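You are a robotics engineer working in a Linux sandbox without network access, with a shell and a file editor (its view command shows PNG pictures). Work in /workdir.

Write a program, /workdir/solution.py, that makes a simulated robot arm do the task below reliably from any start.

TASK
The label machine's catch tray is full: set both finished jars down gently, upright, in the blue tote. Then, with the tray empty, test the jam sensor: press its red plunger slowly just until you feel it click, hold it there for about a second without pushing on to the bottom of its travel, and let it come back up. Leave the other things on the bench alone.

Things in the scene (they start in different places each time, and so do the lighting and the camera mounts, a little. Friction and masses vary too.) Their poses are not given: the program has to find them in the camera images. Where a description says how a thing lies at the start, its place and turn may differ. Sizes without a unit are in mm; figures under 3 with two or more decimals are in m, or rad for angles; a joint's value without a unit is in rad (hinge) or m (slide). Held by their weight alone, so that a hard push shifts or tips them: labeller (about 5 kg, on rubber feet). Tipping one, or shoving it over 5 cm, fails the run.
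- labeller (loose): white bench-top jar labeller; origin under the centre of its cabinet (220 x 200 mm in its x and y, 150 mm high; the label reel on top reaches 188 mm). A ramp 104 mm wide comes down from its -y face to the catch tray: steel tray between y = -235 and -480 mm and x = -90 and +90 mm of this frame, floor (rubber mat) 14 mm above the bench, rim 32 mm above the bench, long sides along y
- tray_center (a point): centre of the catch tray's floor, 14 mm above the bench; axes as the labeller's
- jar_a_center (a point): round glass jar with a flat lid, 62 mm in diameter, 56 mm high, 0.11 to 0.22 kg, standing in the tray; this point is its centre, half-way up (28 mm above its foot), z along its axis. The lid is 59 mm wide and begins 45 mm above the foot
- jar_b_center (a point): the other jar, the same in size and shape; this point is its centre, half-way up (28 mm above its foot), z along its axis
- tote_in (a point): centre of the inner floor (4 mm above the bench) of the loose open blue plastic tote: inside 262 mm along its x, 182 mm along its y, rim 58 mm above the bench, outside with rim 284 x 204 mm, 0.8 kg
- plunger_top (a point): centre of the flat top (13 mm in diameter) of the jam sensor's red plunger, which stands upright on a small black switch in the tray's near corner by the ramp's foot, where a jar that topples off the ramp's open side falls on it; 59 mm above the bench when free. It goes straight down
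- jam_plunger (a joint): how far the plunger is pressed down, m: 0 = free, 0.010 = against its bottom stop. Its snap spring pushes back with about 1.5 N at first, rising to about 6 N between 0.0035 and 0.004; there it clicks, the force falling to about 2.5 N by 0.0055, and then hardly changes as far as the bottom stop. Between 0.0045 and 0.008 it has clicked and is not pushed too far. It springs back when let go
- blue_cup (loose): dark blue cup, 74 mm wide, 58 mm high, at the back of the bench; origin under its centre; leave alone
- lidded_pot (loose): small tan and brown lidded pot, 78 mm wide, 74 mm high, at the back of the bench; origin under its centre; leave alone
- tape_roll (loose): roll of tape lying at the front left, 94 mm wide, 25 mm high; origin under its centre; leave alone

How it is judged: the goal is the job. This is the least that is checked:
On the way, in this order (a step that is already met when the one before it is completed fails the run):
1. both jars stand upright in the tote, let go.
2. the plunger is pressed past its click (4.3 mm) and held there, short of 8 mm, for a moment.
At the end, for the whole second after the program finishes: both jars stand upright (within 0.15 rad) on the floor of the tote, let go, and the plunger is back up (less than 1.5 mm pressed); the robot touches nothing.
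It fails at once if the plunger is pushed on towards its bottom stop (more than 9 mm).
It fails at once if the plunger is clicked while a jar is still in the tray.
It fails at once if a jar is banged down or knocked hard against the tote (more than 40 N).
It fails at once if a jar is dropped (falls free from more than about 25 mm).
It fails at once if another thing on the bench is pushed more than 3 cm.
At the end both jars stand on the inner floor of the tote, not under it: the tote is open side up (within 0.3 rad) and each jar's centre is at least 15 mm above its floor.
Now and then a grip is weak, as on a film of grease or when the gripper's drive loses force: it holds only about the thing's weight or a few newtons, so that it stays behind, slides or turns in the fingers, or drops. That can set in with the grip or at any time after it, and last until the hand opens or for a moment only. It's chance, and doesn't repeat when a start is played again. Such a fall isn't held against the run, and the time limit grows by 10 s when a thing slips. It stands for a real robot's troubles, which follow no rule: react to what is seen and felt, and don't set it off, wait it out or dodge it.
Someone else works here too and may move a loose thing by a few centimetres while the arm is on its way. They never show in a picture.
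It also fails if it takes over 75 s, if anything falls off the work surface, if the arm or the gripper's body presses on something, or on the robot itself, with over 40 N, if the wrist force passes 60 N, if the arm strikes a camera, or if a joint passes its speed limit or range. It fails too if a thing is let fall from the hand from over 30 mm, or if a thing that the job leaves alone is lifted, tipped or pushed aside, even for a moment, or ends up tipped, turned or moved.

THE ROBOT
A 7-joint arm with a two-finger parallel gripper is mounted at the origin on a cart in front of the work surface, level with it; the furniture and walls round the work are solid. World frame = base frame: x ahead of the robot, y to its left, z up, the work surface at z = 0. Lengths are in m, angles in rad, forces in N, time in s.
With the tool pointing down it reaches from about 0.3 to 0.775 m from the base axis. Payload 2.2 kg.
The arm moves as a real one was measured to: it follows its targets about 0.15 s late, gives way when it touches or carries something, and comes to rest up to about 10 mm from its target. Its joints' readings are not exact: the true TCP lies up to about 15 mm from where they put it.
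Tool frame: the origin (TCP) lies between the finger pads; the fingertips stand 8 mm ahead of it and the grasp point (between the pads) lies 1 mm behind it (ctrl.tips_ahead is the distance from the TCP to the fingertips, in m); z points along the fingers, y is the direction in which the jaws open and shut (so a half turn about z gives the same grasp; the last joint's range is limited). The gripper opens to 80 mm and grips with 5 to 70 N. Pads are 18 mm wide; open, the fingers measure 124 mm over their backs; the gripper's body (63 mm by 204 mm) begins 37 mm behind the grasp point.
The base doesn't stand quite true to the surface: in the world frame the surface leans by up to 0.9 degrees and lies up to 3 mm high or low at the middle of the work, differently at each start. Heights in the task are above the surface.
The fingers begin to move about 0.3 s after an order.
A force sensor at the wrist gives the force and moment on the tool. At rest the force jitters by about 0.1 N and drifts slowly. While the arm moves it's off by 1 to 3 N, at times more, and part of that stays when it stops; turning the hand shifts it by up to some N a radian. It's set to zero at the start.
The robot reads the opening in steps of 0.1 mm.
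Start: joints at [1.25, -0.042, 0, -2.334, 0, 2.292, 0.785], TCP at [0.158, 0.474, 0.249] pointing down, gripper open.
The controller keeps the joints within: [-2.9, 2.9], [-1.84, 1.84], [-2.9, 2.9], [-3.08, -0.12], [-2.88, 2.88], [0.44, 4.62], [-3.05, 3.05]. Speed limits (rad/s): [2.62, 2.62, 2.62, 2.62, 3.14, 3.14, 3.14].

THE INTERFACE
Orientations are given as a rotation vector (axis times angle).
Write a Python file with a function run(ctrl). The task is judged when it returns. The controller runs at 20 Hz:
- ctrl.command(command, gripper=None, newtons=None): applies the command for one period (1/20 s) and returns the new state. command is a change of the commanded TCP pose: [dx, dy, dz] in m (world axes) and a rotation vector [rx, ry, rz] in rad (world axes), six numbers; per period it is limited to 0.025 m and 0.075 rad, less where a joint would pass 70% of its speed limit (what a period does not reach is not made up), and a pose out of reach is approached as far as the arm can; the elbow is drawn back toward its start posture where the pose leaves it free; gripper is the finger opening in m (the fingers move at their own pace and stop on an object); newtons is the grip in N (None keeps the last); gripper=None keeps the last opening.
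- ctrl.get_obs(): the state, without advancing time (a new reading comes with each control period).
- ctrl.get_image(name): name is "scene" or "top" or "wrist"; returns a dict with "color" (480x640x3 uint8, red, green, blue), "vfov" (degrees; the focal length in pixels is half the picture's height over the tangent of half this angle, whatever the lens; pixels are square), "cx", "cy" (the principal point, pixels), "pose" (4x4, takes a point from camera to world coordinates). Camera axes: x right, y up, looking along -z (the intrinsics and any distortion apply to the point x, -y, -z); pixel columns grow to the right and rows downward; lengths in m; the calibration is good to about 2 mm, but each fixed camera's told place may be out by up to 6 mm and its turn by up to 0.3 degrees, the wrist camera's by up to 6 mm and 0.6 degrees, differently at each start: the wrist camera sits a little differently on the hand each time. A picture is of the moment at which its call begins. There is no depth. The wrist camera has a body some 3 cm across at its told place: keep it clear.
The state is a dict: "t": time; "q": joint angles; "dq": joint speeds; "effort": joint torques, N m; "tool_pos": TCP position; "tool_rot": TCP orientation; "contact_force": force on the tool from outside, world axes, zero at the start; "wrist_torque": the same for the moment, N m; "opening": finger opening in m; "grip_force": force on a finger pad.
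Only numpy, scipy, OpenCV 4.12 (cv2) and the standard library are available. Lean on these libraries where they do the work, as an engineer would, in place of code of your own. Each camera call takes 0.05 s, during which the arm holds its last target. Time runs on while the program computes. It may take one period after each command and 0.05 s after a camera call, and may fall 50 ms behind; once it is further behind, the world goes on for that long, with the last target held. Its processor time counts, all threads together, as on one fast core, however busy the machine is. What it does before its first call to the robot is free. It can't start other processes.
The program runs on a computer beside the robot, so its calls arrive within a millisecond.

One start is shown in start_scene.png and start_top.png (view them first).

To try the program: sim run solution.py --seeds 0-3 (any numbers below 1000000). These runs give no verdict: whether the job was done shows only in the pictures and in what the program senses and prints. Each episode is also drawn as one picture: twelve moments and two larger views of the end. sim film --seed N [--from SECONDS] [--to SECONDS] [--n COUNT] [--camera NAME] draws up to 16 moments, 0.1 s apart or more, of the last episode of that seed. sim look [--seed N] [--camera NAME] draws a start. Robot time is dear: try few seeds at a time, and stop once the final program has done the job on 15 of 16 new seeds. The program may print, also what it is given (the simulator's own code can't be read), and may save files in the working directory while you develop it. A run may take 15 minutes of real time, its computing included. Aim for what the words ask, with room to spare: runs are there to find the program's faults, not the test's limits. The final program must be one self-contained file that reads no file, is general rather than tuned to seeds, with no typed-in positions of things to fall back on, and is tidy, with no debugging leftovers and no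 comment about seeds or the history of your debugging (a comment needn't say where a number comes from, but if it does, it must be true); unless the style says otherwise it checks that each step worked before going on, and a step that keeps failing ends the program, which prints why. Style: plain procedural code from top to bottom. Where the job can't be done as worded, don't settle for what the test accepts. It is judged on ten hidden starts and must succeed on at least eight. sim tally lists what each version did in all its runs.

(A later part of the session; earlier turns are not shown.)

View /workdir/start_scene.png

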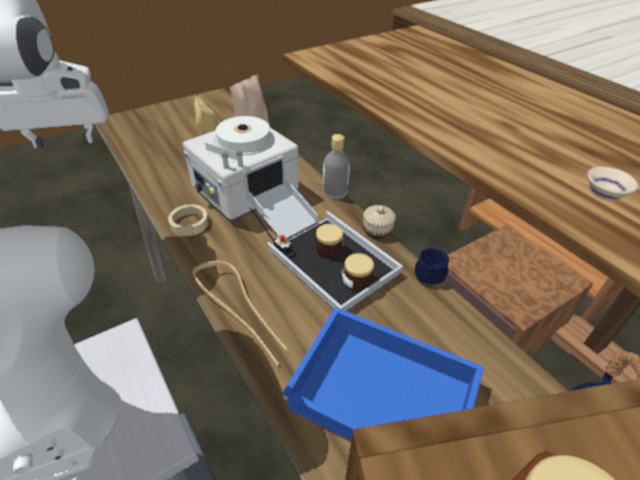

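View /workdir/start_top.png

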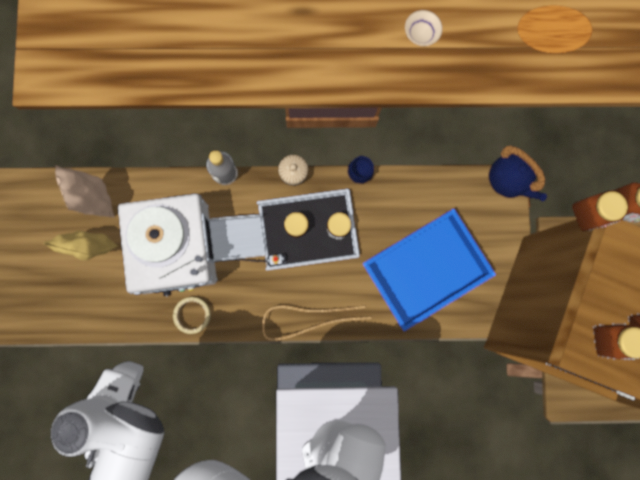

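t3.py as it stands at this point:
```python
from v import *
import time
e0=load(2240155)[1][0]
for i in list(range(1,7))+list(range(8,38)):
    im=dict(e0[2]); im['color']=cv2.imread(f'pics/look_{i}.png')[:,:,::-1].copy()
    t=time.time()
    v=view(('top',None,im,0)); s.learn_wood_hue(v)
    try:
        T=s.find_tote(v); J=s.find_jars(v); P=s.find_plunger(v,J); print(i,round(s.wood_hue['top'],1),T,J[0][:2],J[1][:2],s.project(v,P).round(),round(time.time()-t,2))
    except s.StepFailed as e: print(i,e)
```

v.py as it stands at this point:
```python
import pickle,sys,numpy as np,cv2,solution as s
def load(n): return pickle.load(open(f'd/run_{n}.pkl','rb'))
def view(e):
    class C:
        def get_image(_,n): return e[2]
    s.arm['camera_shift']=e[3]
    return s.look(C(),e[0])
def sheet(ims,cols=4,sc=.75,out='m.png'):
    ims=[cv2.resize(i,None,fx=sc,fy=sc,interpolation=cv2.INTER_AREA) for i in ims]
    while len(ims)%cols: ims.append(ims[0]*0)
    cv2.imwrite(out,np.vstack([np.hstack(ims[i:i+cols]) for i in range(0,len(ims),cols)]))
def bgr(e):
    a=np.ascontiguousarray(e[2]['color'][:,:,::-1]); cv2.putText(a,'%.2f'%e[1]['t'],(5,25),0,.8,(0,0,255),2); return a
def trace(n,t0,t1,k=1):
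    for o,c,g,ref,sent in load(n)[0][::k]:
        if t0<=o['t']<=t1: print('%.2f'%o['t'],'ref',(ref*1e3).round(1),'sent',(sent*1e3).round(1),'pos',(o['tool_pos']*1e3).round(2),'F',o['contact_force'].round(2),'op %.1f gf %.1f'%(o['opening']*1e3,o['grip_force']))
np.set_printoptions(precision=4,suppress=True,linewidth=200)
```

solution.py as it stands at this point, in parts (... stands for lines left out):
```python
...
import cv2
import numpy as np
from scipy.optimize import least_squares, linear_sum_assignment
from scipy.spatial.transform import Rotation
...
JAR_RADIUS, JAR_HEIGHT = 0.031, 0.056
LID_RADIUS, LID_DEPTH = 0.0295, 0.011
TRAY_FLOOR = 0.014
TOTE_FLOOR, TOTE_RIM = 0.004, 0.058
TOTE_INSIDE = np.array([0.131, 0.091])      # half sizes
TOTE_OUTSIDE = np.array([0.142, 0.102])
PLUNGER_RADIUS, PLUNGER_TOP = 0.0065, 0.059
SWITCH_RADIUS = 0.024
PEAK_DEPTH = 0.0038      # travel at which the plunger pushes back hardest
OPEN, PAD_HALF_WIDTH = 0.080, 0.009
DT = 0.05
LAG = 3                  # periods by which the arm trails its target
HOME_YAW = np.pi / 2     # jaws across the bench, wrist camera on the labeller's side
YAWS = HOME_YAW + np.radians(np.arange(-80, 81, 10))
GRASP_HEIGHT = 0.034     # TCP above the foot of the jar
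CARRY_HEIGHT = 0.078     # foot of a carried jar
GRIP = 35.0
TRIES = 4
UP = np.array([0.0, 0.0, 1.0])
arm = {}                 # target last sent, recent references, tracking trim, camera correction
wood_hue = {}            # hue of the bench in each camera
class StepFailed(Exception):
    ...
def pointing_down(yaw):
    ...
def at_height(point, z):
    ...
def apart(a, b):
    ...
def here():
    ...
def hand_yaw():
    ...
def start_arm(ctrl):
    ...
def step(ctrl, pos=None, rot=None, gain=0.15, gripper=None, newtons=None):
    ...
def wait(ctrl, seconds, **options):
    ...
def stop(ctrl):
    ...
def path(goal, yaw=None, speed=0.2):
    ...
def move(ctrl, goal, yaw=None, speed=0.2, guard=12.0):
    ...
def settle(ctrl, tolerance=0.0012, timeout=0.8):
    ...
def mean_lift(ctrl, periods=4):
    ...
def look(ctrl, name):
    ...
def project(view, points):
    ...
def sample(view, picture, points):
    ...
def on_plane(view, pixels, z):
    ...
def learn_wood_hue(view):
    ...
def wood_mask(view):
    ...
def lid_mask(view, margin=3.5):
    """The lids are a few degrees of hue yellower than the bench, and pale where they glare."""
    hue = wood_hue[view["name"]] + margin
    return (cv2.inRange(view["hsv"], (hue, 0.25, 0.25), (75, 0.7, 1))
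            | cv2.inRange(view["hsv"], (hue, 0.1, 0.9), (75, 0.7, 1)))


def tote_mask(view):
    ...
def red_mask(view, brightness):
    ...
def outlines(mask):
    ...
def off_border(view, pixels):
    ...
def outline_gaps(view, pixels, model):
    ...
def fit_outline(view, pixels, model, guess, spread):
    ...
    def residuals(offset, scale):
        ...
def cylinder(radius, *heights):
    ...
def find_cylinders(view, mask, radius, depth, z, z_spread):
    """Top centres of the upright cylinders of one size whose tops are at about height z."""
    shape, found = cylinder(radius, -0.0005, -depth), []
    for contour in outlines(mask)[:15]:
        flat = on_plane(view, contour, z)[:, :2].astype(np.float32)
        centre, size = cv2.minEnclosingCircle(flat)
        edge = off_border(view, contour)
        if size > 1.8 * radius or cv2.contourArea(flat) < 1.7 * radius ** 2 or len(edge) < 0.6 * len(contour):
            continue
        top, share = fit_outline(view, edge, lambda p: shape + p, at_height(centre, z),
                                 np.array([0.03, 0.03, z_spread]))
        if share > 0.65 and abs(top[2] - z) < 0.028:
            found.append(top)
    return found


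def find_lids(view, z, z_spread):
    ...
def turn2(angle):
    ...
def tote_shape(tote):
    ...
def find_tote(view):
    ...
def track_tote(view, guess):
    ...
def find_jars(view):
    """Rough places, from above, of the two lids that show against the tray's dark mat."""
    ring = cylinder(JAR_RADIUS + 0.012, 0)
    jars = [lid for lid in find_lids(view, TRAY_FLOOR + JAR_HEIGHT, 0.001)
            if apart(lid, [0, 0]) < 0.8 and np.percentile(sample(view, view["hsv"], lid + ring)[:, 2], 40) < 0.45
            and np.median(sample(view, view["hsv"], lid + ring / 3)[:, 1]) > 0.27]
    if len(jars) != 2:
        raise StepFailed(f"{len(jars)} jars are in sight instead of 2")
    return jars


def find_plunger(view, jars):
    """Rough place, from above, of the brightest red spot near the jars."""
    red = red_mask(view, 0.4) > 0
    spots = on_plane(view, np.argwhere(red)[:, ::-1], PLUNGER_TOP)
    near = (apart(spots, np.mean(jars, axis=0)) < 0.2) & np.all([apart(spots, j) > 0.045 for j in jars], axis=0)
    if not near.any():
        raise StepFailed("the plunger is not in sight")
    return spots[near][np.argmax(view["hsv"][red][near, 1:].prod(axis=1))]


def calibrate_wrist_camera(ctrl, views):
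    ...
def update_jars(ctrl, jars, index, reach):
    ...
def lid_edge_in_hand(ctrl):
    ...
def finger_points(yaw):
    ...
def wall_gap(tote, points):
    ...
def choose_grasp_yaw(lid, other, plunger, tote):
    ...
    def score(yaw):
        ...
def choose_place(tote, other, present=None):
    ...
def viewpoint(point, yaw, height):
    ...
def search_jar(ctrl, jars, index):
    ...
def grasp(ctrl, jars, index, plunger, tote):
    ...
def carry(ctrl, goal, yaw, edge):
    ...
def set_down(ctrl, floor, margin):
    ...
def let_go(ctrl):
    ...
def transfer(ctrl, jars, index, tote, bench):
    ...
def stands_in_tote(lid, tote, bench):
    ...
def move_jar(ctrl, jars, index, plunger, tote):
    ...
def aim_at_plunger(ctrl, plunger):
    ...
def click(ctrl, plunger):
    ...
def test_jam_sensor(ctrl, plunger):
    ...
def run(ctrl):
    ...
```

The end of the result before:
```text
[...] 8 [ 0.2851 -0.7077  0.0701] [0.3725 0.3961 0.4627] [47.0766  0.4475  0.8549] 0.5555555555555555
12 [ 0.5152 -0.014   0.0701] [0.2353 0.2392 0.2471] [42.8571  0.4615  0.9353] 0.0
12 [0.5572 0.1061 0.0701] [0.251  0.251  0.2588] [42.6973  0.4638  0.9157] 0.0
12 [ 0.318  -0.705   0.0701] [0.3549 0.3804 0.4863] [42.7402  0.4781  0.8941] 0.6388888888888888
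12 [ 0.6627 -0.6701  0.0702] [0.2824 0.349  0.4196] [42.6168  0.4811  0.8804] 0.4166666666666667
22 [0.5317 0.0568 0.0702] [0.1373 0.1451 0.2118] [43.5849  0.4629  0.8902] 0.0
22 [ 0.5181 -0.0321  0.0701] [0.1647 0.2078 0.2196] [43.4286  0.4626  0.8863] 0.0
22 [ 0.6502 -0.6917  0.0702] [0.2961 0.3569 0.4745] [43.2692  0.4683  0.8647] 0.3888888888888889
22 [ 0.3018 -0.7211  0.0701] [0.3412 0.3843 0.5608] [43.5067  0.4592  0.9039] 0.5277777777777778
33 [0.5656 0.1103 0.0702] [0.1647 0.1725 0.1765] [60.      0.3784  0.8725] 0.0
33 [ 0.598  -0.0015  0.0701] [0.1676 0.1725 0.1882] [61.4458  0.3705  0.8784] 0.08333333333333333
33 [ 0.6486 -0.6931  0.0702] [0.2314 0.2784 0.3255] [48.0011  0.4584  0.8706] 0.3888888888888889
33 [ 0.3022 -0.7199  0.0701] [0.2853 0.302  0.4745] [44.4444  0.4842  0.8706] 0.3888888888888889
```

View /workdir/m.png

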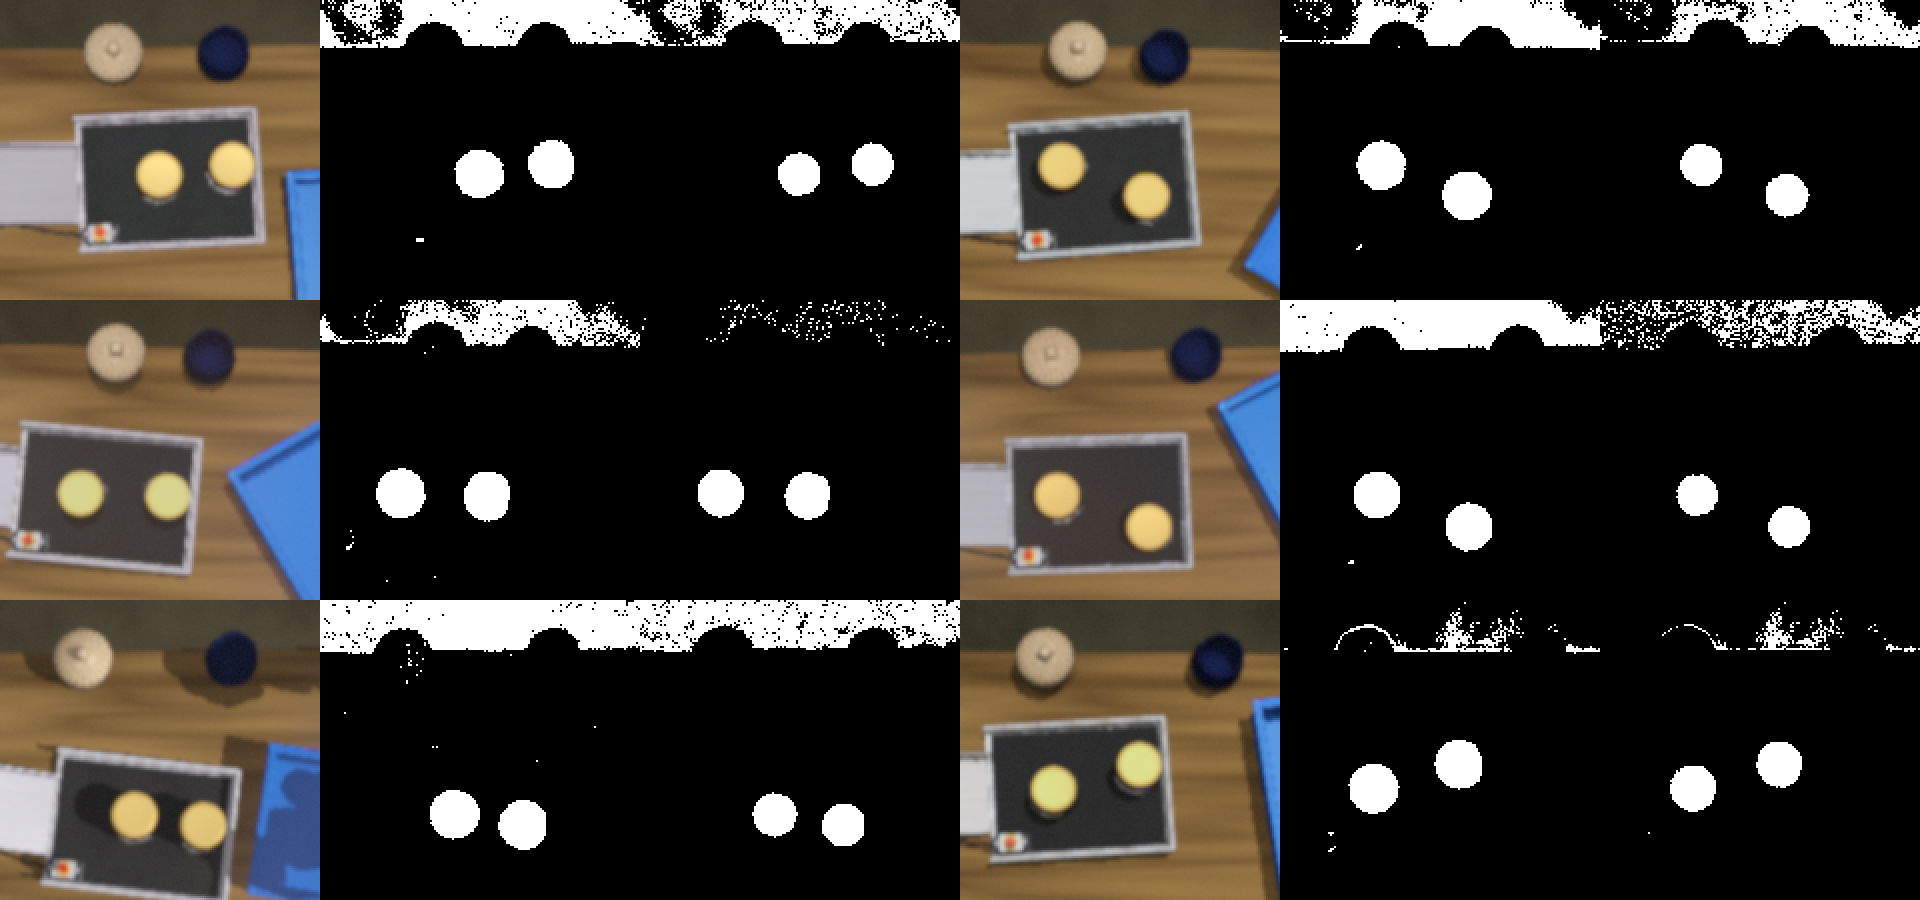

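```bash
cd /workdir; python3 - <<'E'
s=open('solution.py').read()
s=s.replace("for contour in outlines(mask)[:15]:","for contour in outlines(mask):")
a=s.index('    ring = cylinder(JAR_RADIUS + 0.012, 0)'); b=s.index('def find_plunger')
s=s[:a]+'''    ring, jars = cylinder(JAR_RADIUS + 0.012, 0), []
    for lid in find_lids(view, TRAY_FLOOR + JAR_HEIGHT, 0.001):
        outside, inside = (np.median(sample(view, view["hsv"], lid + k * ring), axis=0) for k in (1, 1 / 3))
        if apart(lid, [0, 0]) < 0.775 and outside[1] < 0.35 and inside[2] > 1.5 * outside[2]:
            jars.append((outside[2] - inside[2], lid))
    if len(jars) < 2:
        raise StepFailed(f"only {len(jars)} of the 2 jars are in sight")
    return [lid for _, lid in sorted(jars, key=lambda jar: jar[0])[:2]]


'''+s[b:]
s=s.replace("(hue, 0.25, 0.25), (75, 0.7, 1))","(hue, 0.25, 0.28), (75, 0.7, 1))")
open('solution.py','w').write(s)
E
python3 t3.py | cut -c1-130; cat solution.py wrap.txt > dev.py; sim run dev.py --seeds 1-4
```

```text
1 33.6 [ 0.5063 -0.3308 -0.0006  2.8492] [ 0.5852 -0.015 ] [ 0.5193 -0.1193] [337. 264.] 0.07
2 33.5 [ 0.561  -0.2785  0.0002  3.0042] [ 0.5862 -0.0648] [0.5863 0.0667] [307. 259.] 0.06
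3 33.6 [ 0.5477 -0.2356 -0.0009  0.1869] [0.5735 0.1515] [0.5886 0.0319] [279. 263.] 0.08
4 32.7 [ 0.4553 -0.2529 -0.0006  0.0662] [0.5852 0.0242] [ 0.5981 -0.0704] [310. 256.] 0.05
5 33.3 [ 0.5092 -0.2552 -0.0002  3.1097] [0.5479 0.0613] [ 0.4809 -0.0665] [308. 277.] 0.06
6 32.8 [ 0.4721 -0.2627 -0.0011  3.1316] [0.5385 0.0215] [ 0.4875 -0.0702] [311. 268.] 0.05
8 31.8 [ 0.516  -0.2217 -0.0009  0.5223] [0.559  0.1273] [0.556  0.0143] [273. 259.] 0.05
9 33.1 [ 0.5271 -0.2276  0.      2.2529] [0.5715 0.1245] [0.5479 0.0241] [270. 264.] 0.05
10 33.1 [ 0.5847 -0.2075 -0.0009  2.112 ] [0.5516 0.1365] [0.5427 0.0426] [268. 269.] 0.05
11 33.0 [ 0.5242 -0.2498 -0.0007  2.3953] [0.6029 0.1094] [0.632  0.0176] [295. 252.] 0.04
12 32.0 [ 0.6036 -0.2582 -0.001   0.4732] [ 0.5152 -0.014 ] [0.5572 0.1061] [294. 267.] 0.07
13 32.9 [ 0.5078 -0.2799 -0.0002  3.0975] [0.5003 0.0137] [ 0.5343 -0.0807] [314. 281.] 0.08
14 33.1 [ 0.5564 -0.2267 -0.0011  2.9299] [0.5539 0.0895] [ 0.5838 -0.0024] [284. 260.] 0.04
15 33.3 [ 0.5793 -0.2888  0.0001  3.1382] [ 0.6017 -0.0784] [0.5723 0.0079] [317. 254.] 0.05
16 32.7 [ 0.541  -0.296   0.0001  1.2805] [0.5576 0.1013] [0.6062 0.0163] [286. 266.] 0.09
17 32.6 [ 0.5406 -0.2681  0.0002  3.0363] [ 0.5707 -0.0391] [0.5461 0.0674] [298. 264.] 0.06
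18 33.8 [ 0.5414 -0.2097 -0.001   1.4691] [0.563  0.0143] [0.5643 0.114 ] [281. 255.] 0.05
19 32.8 [ 0.5919 -0.2418  0.0001  0.045 ] [ 0.5885 -0.0313] [0.5752 0.0919] [293. 258.] 0.05
20 33.4 [ 0.5156 -0.2451 -0.0009  2.0942] [0.5739 0.1368] [0.5107 0.0152] [278. 264.] 0.08
21 32.8 [ 0.595  -0.2177 -0.001   2.8653] [0.5926 0.0789] [0.5545 0.1688] [274. 268.] 0.07
22 32.7 [ 0.5054 -0.2435 -0.0011  1.4034] [0.5317 0.0568] [ 0.5181 -0.0321] [292. 274.] 0.07
23 32.5 [ 0.5595 -0.2379 -0.0008  2.5219] [0.4609 0.0752] [0.4982 0.1624] [263. 284.] 0.06
24 32.5 [ 0.4461 -0.2316 -0.0011  1.1973] [0.5454 0.0867] [0.5867 0.0013] [290. 264.] 0.05
25 32.7 [ 0.4665 -0.2045 -0.001   2.9544] [0.5539 0.0874] [ 0.4994 -0.0161] [295. 273.] 0.11
26 32.5 [ 0.456  -0.232  -0.0001  3.0417] [ 0.5872 -0.0356] [0.5761 0.075 ] [297. 261.] 0.04
27 32.2 [ 0.5339 -0.2456 -0.0011  2.8412] [0.5942 0.1033] [ 0.5758 -0.0175] [291. 257.] 0.08
28 33.1 [ 0.5295 -0.1929 -0.0009  0.1345] [0.5589 0.1105] [0.5447 0.0031] [281. 270.] 0.05
29 33.6 [ 0.5303 -0.2952 -0.001   2.5798] [0.596  0.1004] [ 0.5565 -0.0116] [298. 259.] 0.07
30 32.7 [ 0.5526 -0.2542 -0.0004  2.1924] [0.5657 0.123 ] [0.6294 0.0416] [278. 259.] 0.05
31 33.2 [ 0.5112 -0.2442 -0.0008  2.1415] [0.5263 0.1226] [ 0.5136 -0.0082] [287. 279.] 0.07
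32 32.7 [ 0.5668 -0.2562 -0.0011  1.6997] [0.5567 0.0307] [0.5935 0.1109] [279. 256.] 0.05
33 34.2 [ 0.5582 -0.2698 -0.001   0.1351] [ 0.598  -0.0015] [0.5657 0.1103] [284. 261.] 0.05
34 33.2 [ 0.5631 -0.2353 -0.0006  1.0575] [0.5223 0.1062] [0.5744 0.0307] [279. 268.] 0.04
35 32.6 [ 0.5101 -0.3309 -0.0005  2.5781] [0.5263 0.0518] [ 0.5296 -0.0445] [300. 276.] 0.03
36 32.2 [ 0.5502 -0.3156 -0.0001  2.7972] [ 0.5287 -0.0476] [0.5272 0.0484] [300. 271.] 0.05
37 33.7 [ 0.5038 -0.2891 -0.0009  2.9513] [0.5882 0.0228] [ 0.5954 -0.0779] [321. 260.] 0.05
seed 1: ran (57.6 s, 0.05 s of it while the program computed)
  peaks (forces smoothed over 0.04 s; joint_speed as a share of its limit): {'wrist_N': 11.04, 'joint_speed': 0.38}
  printed:
    [array([ 0.5497, -0.0805,  0.0701]), array([0.5525, 0.05  , 0.0702])] [0.4677 0.0934 0.059 ] [ 0.5198 -0.2935 -0.0002  2.9893]
    calib [194.5 361.5 501.5 360.5] [ 0.0037 -0.004   0.0009] [-0.0002 -0.4114  0.0002  0.4117] {'top': 33.488346099853516, 'wrist': 31.718042373657227}
    lids 4.6 [array([ 0.5577, -0.0918,  0.0754])] [ 0.5497 -0.0805  0.0701]
    lids 5.8 [array([ 0.5586, -0.0951,  0.0715])] [ 0.5577 -0.0918  0.0754]
    grip 8.6 0.061696999999999995 14.399724751710892 [-0.0921  0.2454  1.2714]
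    Jar 1: the fingers have no firm grip on the jar.
    down 9.9 -0.0010339218937090514 0.6013091706019994 [-2.739   1.525  11.6934]
    lids 12.8 [array([ 0.5579, -0.092 ,  0.0751])] [ 0.5586 -0.0951  0.0654]
    lids 14.3 [array([ 0.5585, -0.0917,  0.0758])] [ 0.5579 -0.092   0.0751]
    grip 16.4 0.061388 35.00202476978302 [-0.6801  0.0705  0.46  ]
    track top 348 1.0 [ 0.0001 -0.0002 -0.0011  0.0015]
    place [ 0.0253  0.5758 -0.292   2.2689]
    track top 55 1.0 [ 0.0057 -0.0006  0.     -0.0007]
    track wrist 392 1.0 [-0.0038 -0.015   0.0031  0.0059]
    place [ 0.0228  0.5776 -0.3074  2.2689]
    down 21.3 0.0023426094448295853 -2.815407885318201 [-0.2747  1.1189  0.4758]
    lids 23.4 [] [ 0.5776 -0.3074  0.0654]
    lids 25.2 [array([ 0.5794, -0.3145,  0.057 ])] [ 0.5776 -0.3074  0.0654]
    lids 27.8 [array([0.5603, 0.0392, 0.075 ])] [0.5525 0.05   0.0702]
    lids 29.4 [array([0.5616, 0.0407, 0.0752])] [0.5603 0.0392 0.075 ]
    grip 32.1 0.061696999999999995 13.239830732345581 [0.4314 0.126  0.4691]
    Jar 2: the fingers have no firm grip on the jar.
    down 32.8 0.012991488166548187 0.7004536154632358 [1.182  0.1434 4.6612]
    lids 35.0 [array([0.5631, 0.0403, 0.0754])] [0.5616 0.0407 0.065 ]
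    lids 36.4 [array([0.5636, 0.0405, 0.0751])] [0.5631 0.0403 0.0754]
    grip 39.1 0.061696999999999995 10.254533439874649 [0.4699 0.1515 0.7637]
    Jar 2: the fingers have no firm grip on the jar.
    down 40.5 -0.000903897353310118 0.6270398396275686 [-3.147   0.0884  8.5729]
    lids 43.5 [array([0.5622, 0.0402, 0.0753])] [0.5636 0.0405 0.065 ]
    lids 45.0 [array([0.5624, 0.0405, 0.0752])] [0.5622 0.0402 0.0753]
    grip 47.1 0.061388 34.99979853630066 [-0.3415  0.0626  0.6449]
    track top 361 1.0 [-0.0018  0.0157 -0.0008 -0.007 ]
    place [ 0.0311  0.4827 -0.2728  1.9199]
    track top 222 1.0 [-0.0002 -0.0002 -0.001   0.    ]
    track wrist 705 0.9915254237288136 [ 0.0079 -0.0133 -0.      0.0026]
    place [ 0.0255  0.4868 -0.2757  1.9199]
    down 52.4 0.002030404427859095 -1.4200424163191523 [-0.4986  0.6479  3.2563]
    lids 54.5 [] [ 0.4868 -0.2757  0.065 ]
    lids 56.2 [array([ 0.59  , -0.318 ,  0.0457])] [ 0.4868 -0.2757  0.065 ]
    Stopped: the jar is not to be seen standing anywhere near.
    LOG d/run_2243114.pkl
seed 2: ran (55.2 s, 0.05 s of it while the program computed)
  peaks (forces smoothed over 0.04 s; joint_speed as a share of its limit): {'wrist_N': 13.53, 'joint_speed': 0.37}; upsets: ['tote was moved 19 mm at 10.1 s']
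  printed:
    [array([0.571 , 0.0177, 0.0701]), array([0.5598, 0.1396, 0.0702])] [0.4754 0.1729 0.059 ] [ 0.5205 -0.2507 -0.0003  0.1556]
    calib [215.5 363.5 515.5 366.5] [-0.0012 -0.0058 -0.0016] [ 0.001   1.5899 -0.001  -1.5909] {'top': 33.62068176269531, 'wrist': 32.896156311035156}
    lids 4.3 [array([0.5712, 0.0144, 0.0742])] [0.571  0.0177 0.0701]
    lids 5.5 [array([0.5714, 0.0145, 0.0739])] [0.5712 0.0144 0.0742]
    grip 8.3 0.061491 34.933323494915385 [-0.5877  0.1138  1.7498]
    track top 351 1.0 [ 0.0005 -0.0002 -0.0015 -0.0001]
    place [ 0.0253  0.4651 -0.2496  0.8727]
    track top 212 1.0 [ 0.0163 -0.0088 -0.0013 -0.0035]
    track wrist 409 0.9902912621359223 [ 0.006  -0.0049 -0.      0.0129]
    place [ 0.0209  0.4873 -0.2638  0.8727]
    down 14.1 -0.005896041211479866 -1.101808193987354 [-2.3145  2.6003  6.8288]
    lids 17.0 [array([ 0.4916, -0.2678,  0.0587])] [ 0.4873 -0.2638  0.0642]
    lids 19.4 [array([0.5617, 0.1354, 0.0753])] [0.5598 0.1396 0.0702]
    lids 21.0 [array([0.5595, 0.1359, 0.075 ])] [0.5617 0.1354 0.0753]
    grip 23.0 0.0618 8.615488708019257 [-0.6752 -0.2903  0.8653]
    Jar 2: the fingers have no firm grip on the jar.
    down 24.4 -0.0005155450832262792 1.0831169606827646 [-4.1952 -1.1765  8.7263]
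    lids 27.2 [array([0.5599, 0.1363, 0.0756])] [0.5595 0.1359 0.0653]
    lids 28.8 [array([0.56  , 0.1364, 0.0752])] [0.5599 0.1363 0.0756]
    grip 31.2 0.061388 34.982505440711975 [-1.1117 -0.2294  1.1424]
    track top 350 1.0 [-0.0059  0.0044 -0.0016 -0.0076]
    place [ 0.0237  0.5779 -0.2284  1.2217]
    track top 156 1.0 [ 0.0005  0.0023 -0.0007  0.0136]
    track wrist 835 1.0 [-0.0006 -0.0082  0.     -0.0081]
    place [ 0.0209  0.5825 -0.2333  1.2217]
    down 37.2 -0.0038980615417287465 -1.5020965907131938 [-1.6533  0.567   2.8715]
    lids 39.5 [array([ 0.5871, -0.2365,  0.0601]), array([ 0.4881, -0.2703,  0.0564])] [ 0.5825 -0.2333  0.0653]
    Both jars stand in the tote.
    plunger [array([0.4765, 0.1714, 0.0641])] [0.4754 0.1729 0.0643]
    plunger [array([0.4758, 0.1723, 0.0644])] [0.4765 0.1714 0.0641]
    click 50.75 5.873601745747974 0.0010034726904283725 0.005069517957819222
    held 0.006938889868130418 3.0003551823491854
    up 0.0005302007104866502
    The jam sensor clicked, was held for a second and came back up.
    LOG d/run_2243200.pkl
seed 3: ran (47.9 s, 0.05 s of it while the program computed)
  peaks (forces smoothed over 0.04 s; joint_speed as a share of its limit): {'wrist_N': 8.2, 'joint_speed': 0.43}; upsets: ['tote was moved 25 mm at 3.3 s']
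  printed:
    [array([ 0.5751, -0.0854,  0.0701]), array([0.5635, 0.0101, 0.0702])] [0.4867 0.0884 0.059 ] [ 0.4284 -0.267  -0.0003  0.0517]
    calib [209.5 355.5 521.5 354.5] [-0.0007 -0.0019  0.0026] [-0.0002 -0.4089  0.0002  0.4092] {'top': 32.727256774902344, 'wrist': 33.498756408691406}
    lids 4.6 [array([ 0.5778, -0.0845,  0.0736])] [ 0.5751 -0.0854  0.0701]
    lids 5.8 [array([ 0.5787, -0.0842,  0.0735])] [ 0.5778 -0.0845  0.0736]
    grip 8.6 0.061491 34.9510729406029 [-0.9257 -0.0896  1.4264]
    track top 182 1.0 [-0.0139  0.0216 -0.0002 -0.0013]
    place [ 0.0234  0.4689 -0.2326  2.4435]
    track top 63 1.0 [-0.0007 -0.     -0.0001 -0.0002]
    track wrist 295 1.0 [ 0.004  -0.0023 -0.0032  0.0159]
    place [ 0.0225  0.472  -0.2341  2.4435]
    down 13.7 -0.004885749910615821 -2.269755034258838 [-3.5779  1.907   8.1946]
    lids 16.3 [array([ 0.4713, -0.2372,  0.0587])] [ 0.472  -0.2341  0.0636]
    lids 18.2 [array([0.5657, 0.0116, 0.0733])] [0.5635 0.0101 0.0702]
    lids 19.6 [array([0.5679, 0.0137, 0.0734])] [0.5657 0.0116 0.0733]
    grip 22.4 0.061491 34.9571136245504 [-0.0052 -0.0637  0.8223]
    track top 272 1.0 [-0.0032  0.0024 -0.0002 -0.0154]
    place [ 0.0268  0.3641 -0.2379  0.8727]
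    track top 176 1.0 [-0.0001  0.0001 -0.0002 -0.0006]
    track wrist 230 1.0 [-0.      0.0003 -0.0037  0.0172]
    place [ 0.0272  0.3638 -0.2383  0.8727]
    down 28.1 -0.0067265262006999255 -2.347969951117848 [-0.9167 -0.3023  0.9821]
    lids 31.0 [array([ 0.3658, -0.2421,  0.0557])] [ 0.3638 -0.2383  0.0633]
    Both jars stand in the tote.
    plunger [array([0.494 , 0.0948, 0.0615])] [0.4867 0.0884 0.0623]
    plunger [array([0.4939, 0.0958, 0.0618])] [0.494  0.0948 0.0615]
    click 43.40 5.961324366266631 -7.903982730139703e-05 0.004642128726138284
    held 0.006146259089736428 2.9411432670041546
    up 0.0004131261548175197
    The jam sensor clicked, was held for a second and came back up.
    LOG d/run_2242900.pkl
seed 4: ran (43.35 s)
  peaks (forces smoothed over 0.04 s; joint_speed as a share of its limit): {'wrist_N': 6.11, 'joint_speed': 0.51}
  printed:
    [array([ 0.4797, -0.0848,  0.0702]), array([0.5506, 0.0401, 0.0702])] [0.4577 0.0877 0.059 ] [ 0.5014 -0.2748 -0.0003  3.0759]
    calib [210.5 338.5 518.5 336.5] [-0.0006  0.0023  0.0012] [-0.0005 -0.9222  0.0005  0.9228] {'top': 33.33332443237305, 'wrist': 32.78728103637695}
    lids 4.5 [array([ 0.4903, -0.0925,  0.074 ])] [ 0.4797 -0.0848  0.0702]
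    lids 5.9 [array([ 0.4908, -0.0925,  0.0738])] [ 0.4903 -0.0925  0.074 ]
    grip 8.7 0.061388 34.98925645308191 [-0.2964  0.1622  0.9238]
    track top 297 1.0 [ 0.0001 -0.0002 -0.0014 -0.0025]
    place [ 0.0227  0.4473 -0.2612  0.6981]
    track top 211 1.0 [-0.0005  0.     -0.0008  0.0006]
    track wrist 400 1.0 [ 0.0116 -0.0075 -0.0001  0.0172]
    place [ 0.0216  0.4582 -0.2696  0.6981]
    down 13.8 -0.001356799799255043 -1.3456834394117987 [-1.2147  0.9999  2.54  ]
    lids 16.6 [array([ 0.4629, -0.272 ,  0.062 ])] [ 0.4582 -0.2696  0.064 ]
    lids 18.6 [array([0.5613, 0.0349, 0.0738])] [0.5506 0.0401 0.0702]
    lids 20.8 [array([0.5618, 0.0341, 0.074 ])] [0.5613 0.0349 0.0738]
    grip 22.8 0.061388 34.99902606010437 [-1.9417 -0.2036  3.4595]
    track top 364 1.0 [-0.0111  0.0074 -0.0012 -0.0153]
    place [ 0.0213  0.557  -0.2686  2.4435]
    track top 95 1.0 [-0.0002 -0.0007 -0.001  -0.0071]
    track wrist 461 1.0 [ 0.0077 -0.0109  0.0034  0.0225]
    place [ 0.0203  0.5545 -0.2789  2.4435]
    down 28.0 0.002590435693574561 -1.8094971583085206 [-2.1354  0.6587  3.5314]
    lids 30.1 [array([ 0.5574, -0.2828,  0.0621]), array([ 0.4629, -0.2747,  0.0625])] [ 0.5545 -0.2789  0.0638]
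    Both jars stand in the tote.
    plunger [array([0.4695, 0.0828, 0.0623])] [0.4577 0.0877 0.0628]
    plunger [array([0.469 , 0.0833, 0.0626])] [0.4695 0.0828 0.0623]
    click 38.90 4.932564309348468 0.005780053720096767 0.0048854813591772545
    held 0.006477533628848134 2.1005445861772385
    up 0.00016938758540449572
    The jam sensor clicked, was held for a second and came back up.
    LOG d/run_2242919.pkl
seed 1 drawn, picture: /workdir/pics/film_7_1.png
seed 2 drawn, picture: /workdir/pics/film_7_2.png
seed 3 drawn, picture: /workdir/pics/film_7_3.png
seed 4 drawn, picture: /workdir/pics/film_7_4.png
4 run
```

```bash
cd /workdir; python3 -c "
from v import *
a=load(2243114)[1]
s.wood_hue['wrist']=31.72
es=[e for e in a if e[0]=='wrist' and any(abs(e[1]['t']-t)<.12 for t in (5.75,23.35,25.15,54.45,56.15))]
o=[]
for e in es:
    h=view(e)['hsv']
    m=cv2.applyColorMap(np.clip((h[...,0]-26)*16,0,255).astype(np.uint8),cv2.COLORMAP_JET); m[h[...,1]<.25]=0
    o+=[bgr(e),m]
b=load(2242919)[1]
o+=[bgr(e) for e in b[-2:]]
sheet(o)
trace(2242919,34.3,42,2); print(); trace(2243114,7.7,9)"
```

View /workdir/m.png

```text
34.35 ref [469.5  82.8  97.8] sent [468.6  81.2 102.4] pos [472.66  83.4   96.73] F [-0.07 -0.62 -0.33] op 0.4 gf 0.0
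34.45 ref [469.4  82.9  93.9] sent [467.6  81.1  98.9] pos [471.52  83.22  97.63] F [ 0.11 -0.46 -0.55] op 0.4 gf 0.0
34.55 ref [469.2  83.1  87.5] sent [467.   81.2  92.6] pos [469.74  82.96  96.99] F [ 0.28 -0.31  0.18] op 0.4 gf 0.0
34.65 ref [469.1  83.2  81.1] sent [466.9  81.3  85.8] pos [467.01  82.52  94.98] F [ 0.37 -0.02  0.21] op 0.4 gf 0.0
34.75 ref [469.   83.3  77.1] sent [467.7  81.6  80.7] pos [464.38  82.18  91.82] F [-0.35 -0.01 -0.19] op 0.4 gf 0.0
34.85 ref [469.   83.3  76.6] sent [468.9  81.9  78.9] pos [463.34  82.23  87.06] F [ 0.1   0.09 -0.85] op 0.4 gf 0.0
34.95 ref [469.   83.3  76.6] sent [470.1  82.2  77.7] pos [463.22  82.35  82.4 ] F [ 0.21 -0.04 -0.31] op 0.4 gf 0.0
35.05 ref [469.   83.3  76.6] sent [471.3  82.5  76.5] pos [463.67  82.46  79.88] F [ 0.04 -0.25 -0.26] op 0.4 gf 0.0
35.15 ref [469.   83.3  76.6] sent [472.5  82.7  75.6] pos [465.01  82.73  79.32] F [-0.23  0.02  0.1 ] op 0.4 gf 0.0
35.25 ref [469.   83.3  76.6] sent [473.5  82.9  74.8] pos [466.56  83.02  79.24] F [ 0.35 -0.27  0.2 ] op 0.4 gf 0.0
35.35 ref [469.   83.3  76.6] sent [474.2  82.9  74. ] pos [467.79  83.26  78.75] F [-0.1  -0.33 -0.57] op 0.4 gf 0.0
35.45 ref [469.   83.3  76.6] sent [474.4  82.9  73.5] pos [468.69  83.31  77.83] F [-0.1  -0.27  0.23] op 0.4 gf 0.0
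35.55 ref [469.   83.3  76.6] sent [474.5  82.9  73.2] pos [469.33  83.31  76.83] F [-0.05 -0.12  0.06] op 0.4 gf 0.0
35.65 ref [469.   83.3  76.6] sent [474.5  82.9  73.2] pos [469.72  83.31  76.12] F [-0.54 -0.24  1.12] op 0.4 gf 0.6
35.75 ref [469.   83.3  76.6] sent [474.5  82.9  73.2] pos [469.94  83.33  76.16] F [-0.61 -0.13  1.2 ] op 0.4 gf 0.6
35.85 ref [469.   83.3  76.4] sent [474.5  82.9  73. ] pos [470.03  83.35  76.21] F [-0.58 -0.37  1.16] op 0.4 gf 0.6
35.95 ref [469.   83.3  76.1] sent [474.5  82.9  72.7] pos [470.03  83.36  76.22] F [-0.64 -0.24  1.15] op 0.4 gf 0.6
36.05 ref [469.   83.3  75.8] sent [474.5  82.9  72.3] pos [470.02  83.35  76.21] F [-0.78 -0.15  1.2 ] op 0.4 gf 0.6
36.15 ref [469.   83.3  75.4] sent [474.5  82.9  72. ] pos [470.01  83.36  76.17] F [-0.45  0.04  1.2 ] op 0.4 gf 0.6
36.25 ref [469.   83.3  75.1] sent [474.5  82.9  71.7] pos [469.99  83.35  76.1 ] F [ 0.01 -0.12  1.17] op 0.4 gf 0.6
36.35 ref [469.   83.3  74.7] sent [474.5  82.9  71.3] pos [469.98  83.34  75.93] F [-0.05  0.05  1.43] op 0.4 gf 0.6
36.45 ref [469.   83.3  74.4] sent [474.5  82.9  71. ] pos [469.99  83.36  75.68] F [-0.13  0.17  1.22] op 0.4 gf 0.7
36.55 ref [469.   83.3  74.1] sent [474.5  82.9  70.6] pos [469.98  83.37  75.38] F [0.04 0.13 1.28] op 0.4 gf 0.7
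36.65 ref [469.   83.3  73.7] sent [474.5  82.9  70.3] pos [470.    83.35  75.11] F [0.14 0.04 1.61] op 0.4 gf 0.7
36.75 ref [469.   83.3  73.4] sent [474.5  82.9  70. ] pos [469.98  83.37  74.82] F [0.12 0.02 1.39] op 0.4 gf 0.7
36.85 ref [469.   83.3  73. ] sent [474.5  82.9  69.6] pos [469.99  83.35  74.57] F [0.19 0.05 1.17] op 0.4 gf 0.8
36.95 ref [469.   83.3  72.7] sent [474.5  82.9  69.3] pos [469.98  83.37  74.32] F [0.06 0.11 1.62] op 0.4 gf 0.8
37.05 ref [469.   83.3  72.4] sent [474.5  82.9  68.9] pos [469.99  83.36  74.07] F [0.28 0.1  1.43] op 0.4 gf 0.8
37.15 ref [469.   83.3  72. ] sent [474.5  82.9  68.6] pos [469.99  83.36  73.81] F [0.36 0.19 1.46] op 0.4 gf 0.8
37.25 ref [469.   83.3  71.7] sent [474.5  82.9  68.3] pos [470.01  83.36  73.58] F [-0.21 -0.02  2.08] op 0.4 gf 1.2
37.35 ref [469.   83.3  71.3] sent [474.5  82.9  67.9] pos [469.99  83.38  73.54] F [-0.14  0.02  2.11] op 0.4 gf 1.2
37.45 ref [469.   83.3  71. ] sent [474.5  82.9  67.6] pos [469.99  83.35  73.51] F [-0.    0.22  2.4 ] op 0.4 gf 1.3
37.55 ref [469.   83.3  70.7] sent [474.5  82.9  67.2] pos [469.98  83.36  73.46] F [0.01 0.04 2.65] op 0.4 gf 1.5
37.65 ref [469.   83.3  70.3] sent [474.5  82.9  66.9] pos [469.98  83.36  73.39] F [-0.04  0.07  3.2 ] op 0.4 gf 1.6
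37.75 ref [469.   83.3  70. ] sent [474.5  82.9  66.6] pos [469.98  83.37  73.33] F [-0.05  0.07  3.41] op 0.4 gf 1.8
37.85 ref [469.   83.3  69.6] sent [474.5  82.9  66.2] pos [469.99  83.37  73.28] F [-0.21 -0.06  3.79] op 0.4 gf 1.9
37.95 ref [469.   83.3  69.3] sent [474.5  82.9  65.9] pos [469.98  83.37  73.2 ] F [-0.36  0.08  3.99] op 0.4 gf 2.1
38.05 ref [469.   83.3  69. ] sent [474.5  82.9  65.5] pos [469.98  83.36  73.13] F [-0.48  0.1   4.31] op 0.4 gf 2.2
38.15 ref [469.   83.3  68.6] sent [474.5  82.9  65.2] pos [469.99  83.36  73.05] F [-0.78 -0.02  4.65] op 0.4 gf 2.4
38.25 ref [469.   83.3  68.3] sent [474.5  82.9  64.9] pos [469.98  83.36  72.96] F [-0.74 -0.03  4.94] op 0.4 gf 2.5
38.35 ref [469.   83.3  67.9] sent [474.5  82.9  64.5] pos [469.97  83.36  72.85] F [-0.65  0.03  5.01] op 0.4 gf 2.6
38.45 ref [469.   83.3  67.6] sent [474.5  82.9  64.2] pos [469.97  83.36  72.74] F [-0.92 -0.13  5.5 ] op 0.4 gf 2.8
38.55 ref [469.   83.3  67.3] sent [474.5  82.9  63.8] pos [469.96  83.36  72.59] F [-0.85  0.03  5.65] op 0.4 gf 2.8
38.65 ref [469.   83.3  66.9] sent [474.5  82.9  63.5] pos [469.96  83.35  72.41] F [-0.86 -0.37  5.55] op 0.4 gf 2.9
38.75 ref [469.   83.3  66.6] sent [474.5  82.9  63.2] pos [469.95  83.36  72.16] F [-1.01  0.19  5.34] op 0.4 gf 2.9
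38.85 ref [469.   83.3  66.2] sent [474.5  82.9  62.8] pos [469.95  83.35  71.79] F [-0.86 -0.14  5.14] op 0.4 gf 2.6
38.95 ref [469.   83.3  68.2] sent [474.5  82.9  64.7] pos [469.94  83.35  71.13] F [-0.28  0.01  3.92] op 0.4 gf 2.0
39.05 ref [469.   83.3  68.2] sent [474.5  82.9  64.7] pos [469.98  83.37  70.17] F [-0.19 -0.04  2.87] op 0.4 gf 1.4
39.15 ref [469.   83.3  68.2] sent [474.5  82.9  64.7] pos [470.    83.36  69.92] F [-0.26  0.02  2.76] op 0.4 gf 1.4
39.25 ref [469.   83.3  68.2] sent [474.5  82.9  64.7] pos [469.99  83.38  69.92] F [-0.2   0.13  2.75] op 0.4 gf 1.4
39.35 ref [469.   83.3  68.2] sent [474.5  82.9  64.7] pos [470.    83.37  69.92] F [-0.35  0.08  2.83] op 0.4 gf 1.4
39.45 ref [469.   83.3  68.2] sent [474.5  82.9  64.7] pos [469.99  83.37  69.91] F [-0.52  0.16  2.7 ] op 0.4 gf 1.4
39.55 ref [469.   83.3  68.2] sent [474.5  82.9  64.7] pos [469.99  83.37  69.91] F [-0.23  0.16  2.83] op 0.4 gf 1.4
39.65 ref [469.   83.3  68.2] sent [474.5  82.9  64.7] pos [470.    83.35  69.92] F [-0.27  0.23  2.78] op 0.4 gf 1.4
39.75 ref [469.   83.3  68.2] sent [474.5  82.9  64.7] pos [470.01  83.37  69.92] F [-0.27  0.21  2.7 ] op 0.4 gf 1.4
39.85 ref [469.   83.3  68.2] sent [474.5  82.9  64.7] pos [470.    83.37  69.92] F [-0.28  0.26  2.76] op 0.4 gf 1.4
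39.95 ref [469.   83.3  68.2] sent [474.5  82.9  64.7] pos [469.99  83.37  69.91] F [-0.33  0.22  2.82] op 0.4 gf 1.4
40.05 ref [469.   83.3  69.6] sent [474.2  82.9  66.1] pos [470.    83.37  69.92] F [-0.43  0.34  2.68] op 0.4 gf 1.4
40.15 ref [469.   83.3  71. ] sent [473.5  82.8  67.5] pos [470.01  83.38  69.92] F [-0.52  0.13  2.64] op 0.4 gf 1.4
40.25 ref [469.   83.3  72.4] sent [472.9  82.8  68.9] pos [470.02  83.38  69.93] F [-0.48  0.28  2.71] op 0.4 gf 1.4
40.35 ref [469.   83.3  73.8] sent [472.3  82.7  70.3] pos [470.02  83.39  69.93] F [-0.67  0.06  2.67] op 0.4 gf 1.4
40.45 ref [469.   83.3  75.2] sent [471.6  82.7  71.7] pos [470.02  83.38  69.93] F [-0.59  0.14  2.74] op 0.4 gf 1.4
40.55 ref [469.   83.3  76.6] sent [471.   82.6  73.1] pos [470.02  83.4   69.93] F [-0.85 -0.05  2.79] op 0.4 gf 1.4
40.65 ref [469.   83.3  78. ] sent [470.3  82.6  74.5] pos [470.08  83.39  70.03] F [-0.9  -0.06  2.09] op 0.4 gf 1.1
40.75 ref [469.   83.3  79.4] sent [469.6  82.5  75.9] pos [470.32  83.43  70.47] F [-0.73 -0.17  1.66] op 0.4 gf 1.0
40.85 ref [469.   83.3  80.8] sent [468.7  82.4  77.3] pos [470.98  83.54  71.69] F [-2.04 -0.41  3.41] op 0.4 gf 2.0
40.95 ref [469.   83.3  82.2] sent [467.4  82.2  78.7] pos [471.62  83.68  73.84] F [-0.7  -0.2   1.56] op 0.4 gf 0.8
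41.05 ref [469.   83.3  83.6] sent [465.8  82.   80.1] pos [471.56  83.68  75.07] F [0.3  0.12 1.39] op 0.4 gf 0.7
41.15 ref [469.   83.3  85. ] sent [464.2  81.8  81.5] pos [471.4   83.65  75.84] F [0.68 0.16 0.93] op 0.4 gf 0.6
41.25 ref [469.   83.3  86.4] sent [462.9  81.6  82.9] pos [470.36  83.52  76.47] F [ 0.67 -0.08  0.04] op 0.4 gf 0.0
41.35 ref [469.   83.3  87.8] sent [462.4  81.5  84.3] pos [468.01  83.2   76.55] F [ 0.64 -0.68  0.13] op 0.4 gf 0.0
41.45 ref [469.   83.3  87.8] sent [462.7  81.5  84.3] pos [466.73  83.02  77.5 ] F [ 0.17 -0.21 -0.23] op 0.4 gf 0.0
41.55 ref [469.   83.3  87.8] sent [462.7  81.5  84.3] pos [466.69  82.99  78.87] F [ 0.24 -0.1   0.14] op 0.4 gf 0.0
41.65 ref [469.   83.3  91.6] sent [463.   81.5  88.8] pos [466.7   82.97  79.5 ] F [0.17 0.08 0.06] op 0.4 gf 0.0
41.75 ref [469.   83.3 101.6] sent [463.7  81.6 100. ] pos [467.16  83.04  80.44] F [-0.72  0.47 -0.24] op 0.4 gf 0.0
41.85 ref [469.   83.3 114. ] sent [464.1  81.7 113.5] pos [468.77  83.23  85.53] F [-0.53  0.65 -0.58] op 0.4 gf 0.0
41.95 ref [469.   83.3 124. ] sent [464.   81.7 124.7] pos [470.22  83.26  96.78] F [0.43 0.14 0.01] op 0.4 gf 0.0

7.70 ref [558.6 -95.1  49.5] sent [560.4 -97.1  50. ] pos [561.09 -95.53  48.16] F [ 0.21 -0.01  0.11] op 80.5 gf 0.0
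7.75 ref [558.6 -95.1  49.5] sent [560.  -97.1  50.2] pos [561.07 -95.53  48.13] F [ 0.09 -0.12  0.25] op 80.5 gf 0.0
7.80 ref [558.6 -95.1  49.5] sent [559.7 -97.   50.4] pos [561.05 -95.55  48.1 ] F [0.01 0.09 0.4 ] op 80.5 gf 0.0
7.85 ref [558.6 -95.1  49.5] sent [559.3 -96.9  50.6] pos [561.03 -95.56  48.07] F [0.07 0.24 0.12] op 80.5 gf 0.0
7.90 ref [558.6 -95.1  49.5] sent [559.3 -96.9  50.6] pos [560.99 -95.56  48.04] F [0.17 0.1  0.14] op 80.5 gf 0.0
7.95 ref [558.6 -95.1  49.5] sent [559.3 -96.9  50.6] pos [560.9  -95.56  47.96] F [0.38 0.12 0.18] op 80.5 gf 0.0
8.00 ref [558.6 -95.1  49.5] sent [559.3 -96.9  50.6] pos [560.8  -95.55  47.87] F [0.12 0.24 0.34] op 80.5 gf 0.0
8.05 ref [558.6 -95.1  49.5] sent [559.3 -96.9  50.6] pos [560.74 -95.51  47.81] F [0.13 0.33 0.03] op 80.5 gf 0.0
8.10 ref [558.6 -95.1  49.5] sent [559.3 -96.9  50.6] pos [560.71 -95.53  47.78] F [0.19 0.09 0.22] op 80.5 gf 0.0
8.15 ref [558.6 -95.1  49.5] sent [559.3 -96.9  50.6] pos [560.69 -95.51  47.75] F [0.24 0.08 0.26] op 78.3 gf 0.0
8.20 ref [558.6 -95.1  49.5] sent [559.3 -96.9  50.6] pos [560.69 -95.51  47.73] F [0.34 0.28 0.04] op 74.4 gf 0.0
8.25 ref [558.6 -95.1  49.5] sent [559.3 -96.9  50.6] pos [560.66 -95.51  47.69] F [0.15 0.04 0.1 ] op 69.6 gf 0.0
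8.30 ref [558.6 -95.1  49.5] sent [559.3 -96.9  50.6] pos [560.53 -95.52  47.61] F [-1.34  0.42  1.76] op 64.8 gf 0.8
8.35 ref [558.6 -95.1  49.5] sent [559.3 -96.9  50.6] pos [560.27 -95.54  47.42] F [-0.28 -0.17  1.03] op 61.4 gf 35.0
8.40 ref [558.6 -95.1  49.5] sent [559.3 -96.9  50.6] pos [560.26 -95.55  47.41] F [-0.14  0.13  1.67] op 61.4 gf 35.0
8.45 ref [558.6 -95.1  49.5] sent [559.3 -96.9  50.6] pos [560.25 -95.55  47.4 ] F [-0.15  0.21  1.53] op 61.4 gf 35.0
8.50 ref [558.6 -95.1  49.5] sent [559.3 -96.9  50.6] pos [560.26 -95.55  47.41] F [0.02 0.15 1.64] op 61.4 gf 35.0
8.55 ref [558.6 -95.1  49.5] sent [559.3 -96.9  50.6] pos [560.26 -95.55  47.41] F [0.1  0.17 1.19] op 61.6 gf 21.6
8.60 ref [558.6 -95.1  49.5] sent [559.3 -96.9  50.6] pos [560.25 -95.55  47.39] F [-0.09  0.25  1.27] op 61.7 gf 14.4
8.65 ref [558.6 -95.1  49.5] sent [559.3 -96.9  50.6] pos [560.23 -95.56  47.37] F [0.06 0.08 1.26] op 61.7 gf 13.7
8.70 ref [558.6 -95.1  49.5] sent [559.1 -96.9  50.9] pos [560.24 -95.56  47.37] F [-0.02  0.13  1.38] op 61.7 gf 13.6
8.75 ref [558.6 -95.1  49.5] sent [558.8 -96.8  51.3] pos [560.24 -95.57  47.37] F [0.2  0.02 1.28] op 61.7 gf 13.6
8.80 ref [558.6 -95.1  49.5] sent [558.6 -96.7  51.6] pos [560.24 -95.57  47.38] F [0.11 0.01 0.71] op 61.7 gf 13.6
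8.85 ref [558.6 -95.1  49.5] sent [558.6 -96.7  51.6] pos [560.24 -95.56  47.39] F [0.36 0.02 0.52] op 61.7 gf 13.6
8.90 ref [558.6 -95.1  49.5] sent [558.6 -96.7  51.6] pos [560.24 -95.57  47.39] F [ 0.39 -0.    0.58] op 61.7 gf 13.6
8.95 ref [558.6 -95.1  48.5] sent [558.6 -96.7  50.6] pos [560.24 -95.58  47.4 ] F [ 0.38 -0.03  0.45] op 61.7 gf 13.6
9.00 ref [558.6 -95.1  47.5] sent [558.6 -96.7  49.6] pos [560.24 -95.58  47.39] F [ 0.38 -0.13  0.78] op 61.7 gf 13.6
```

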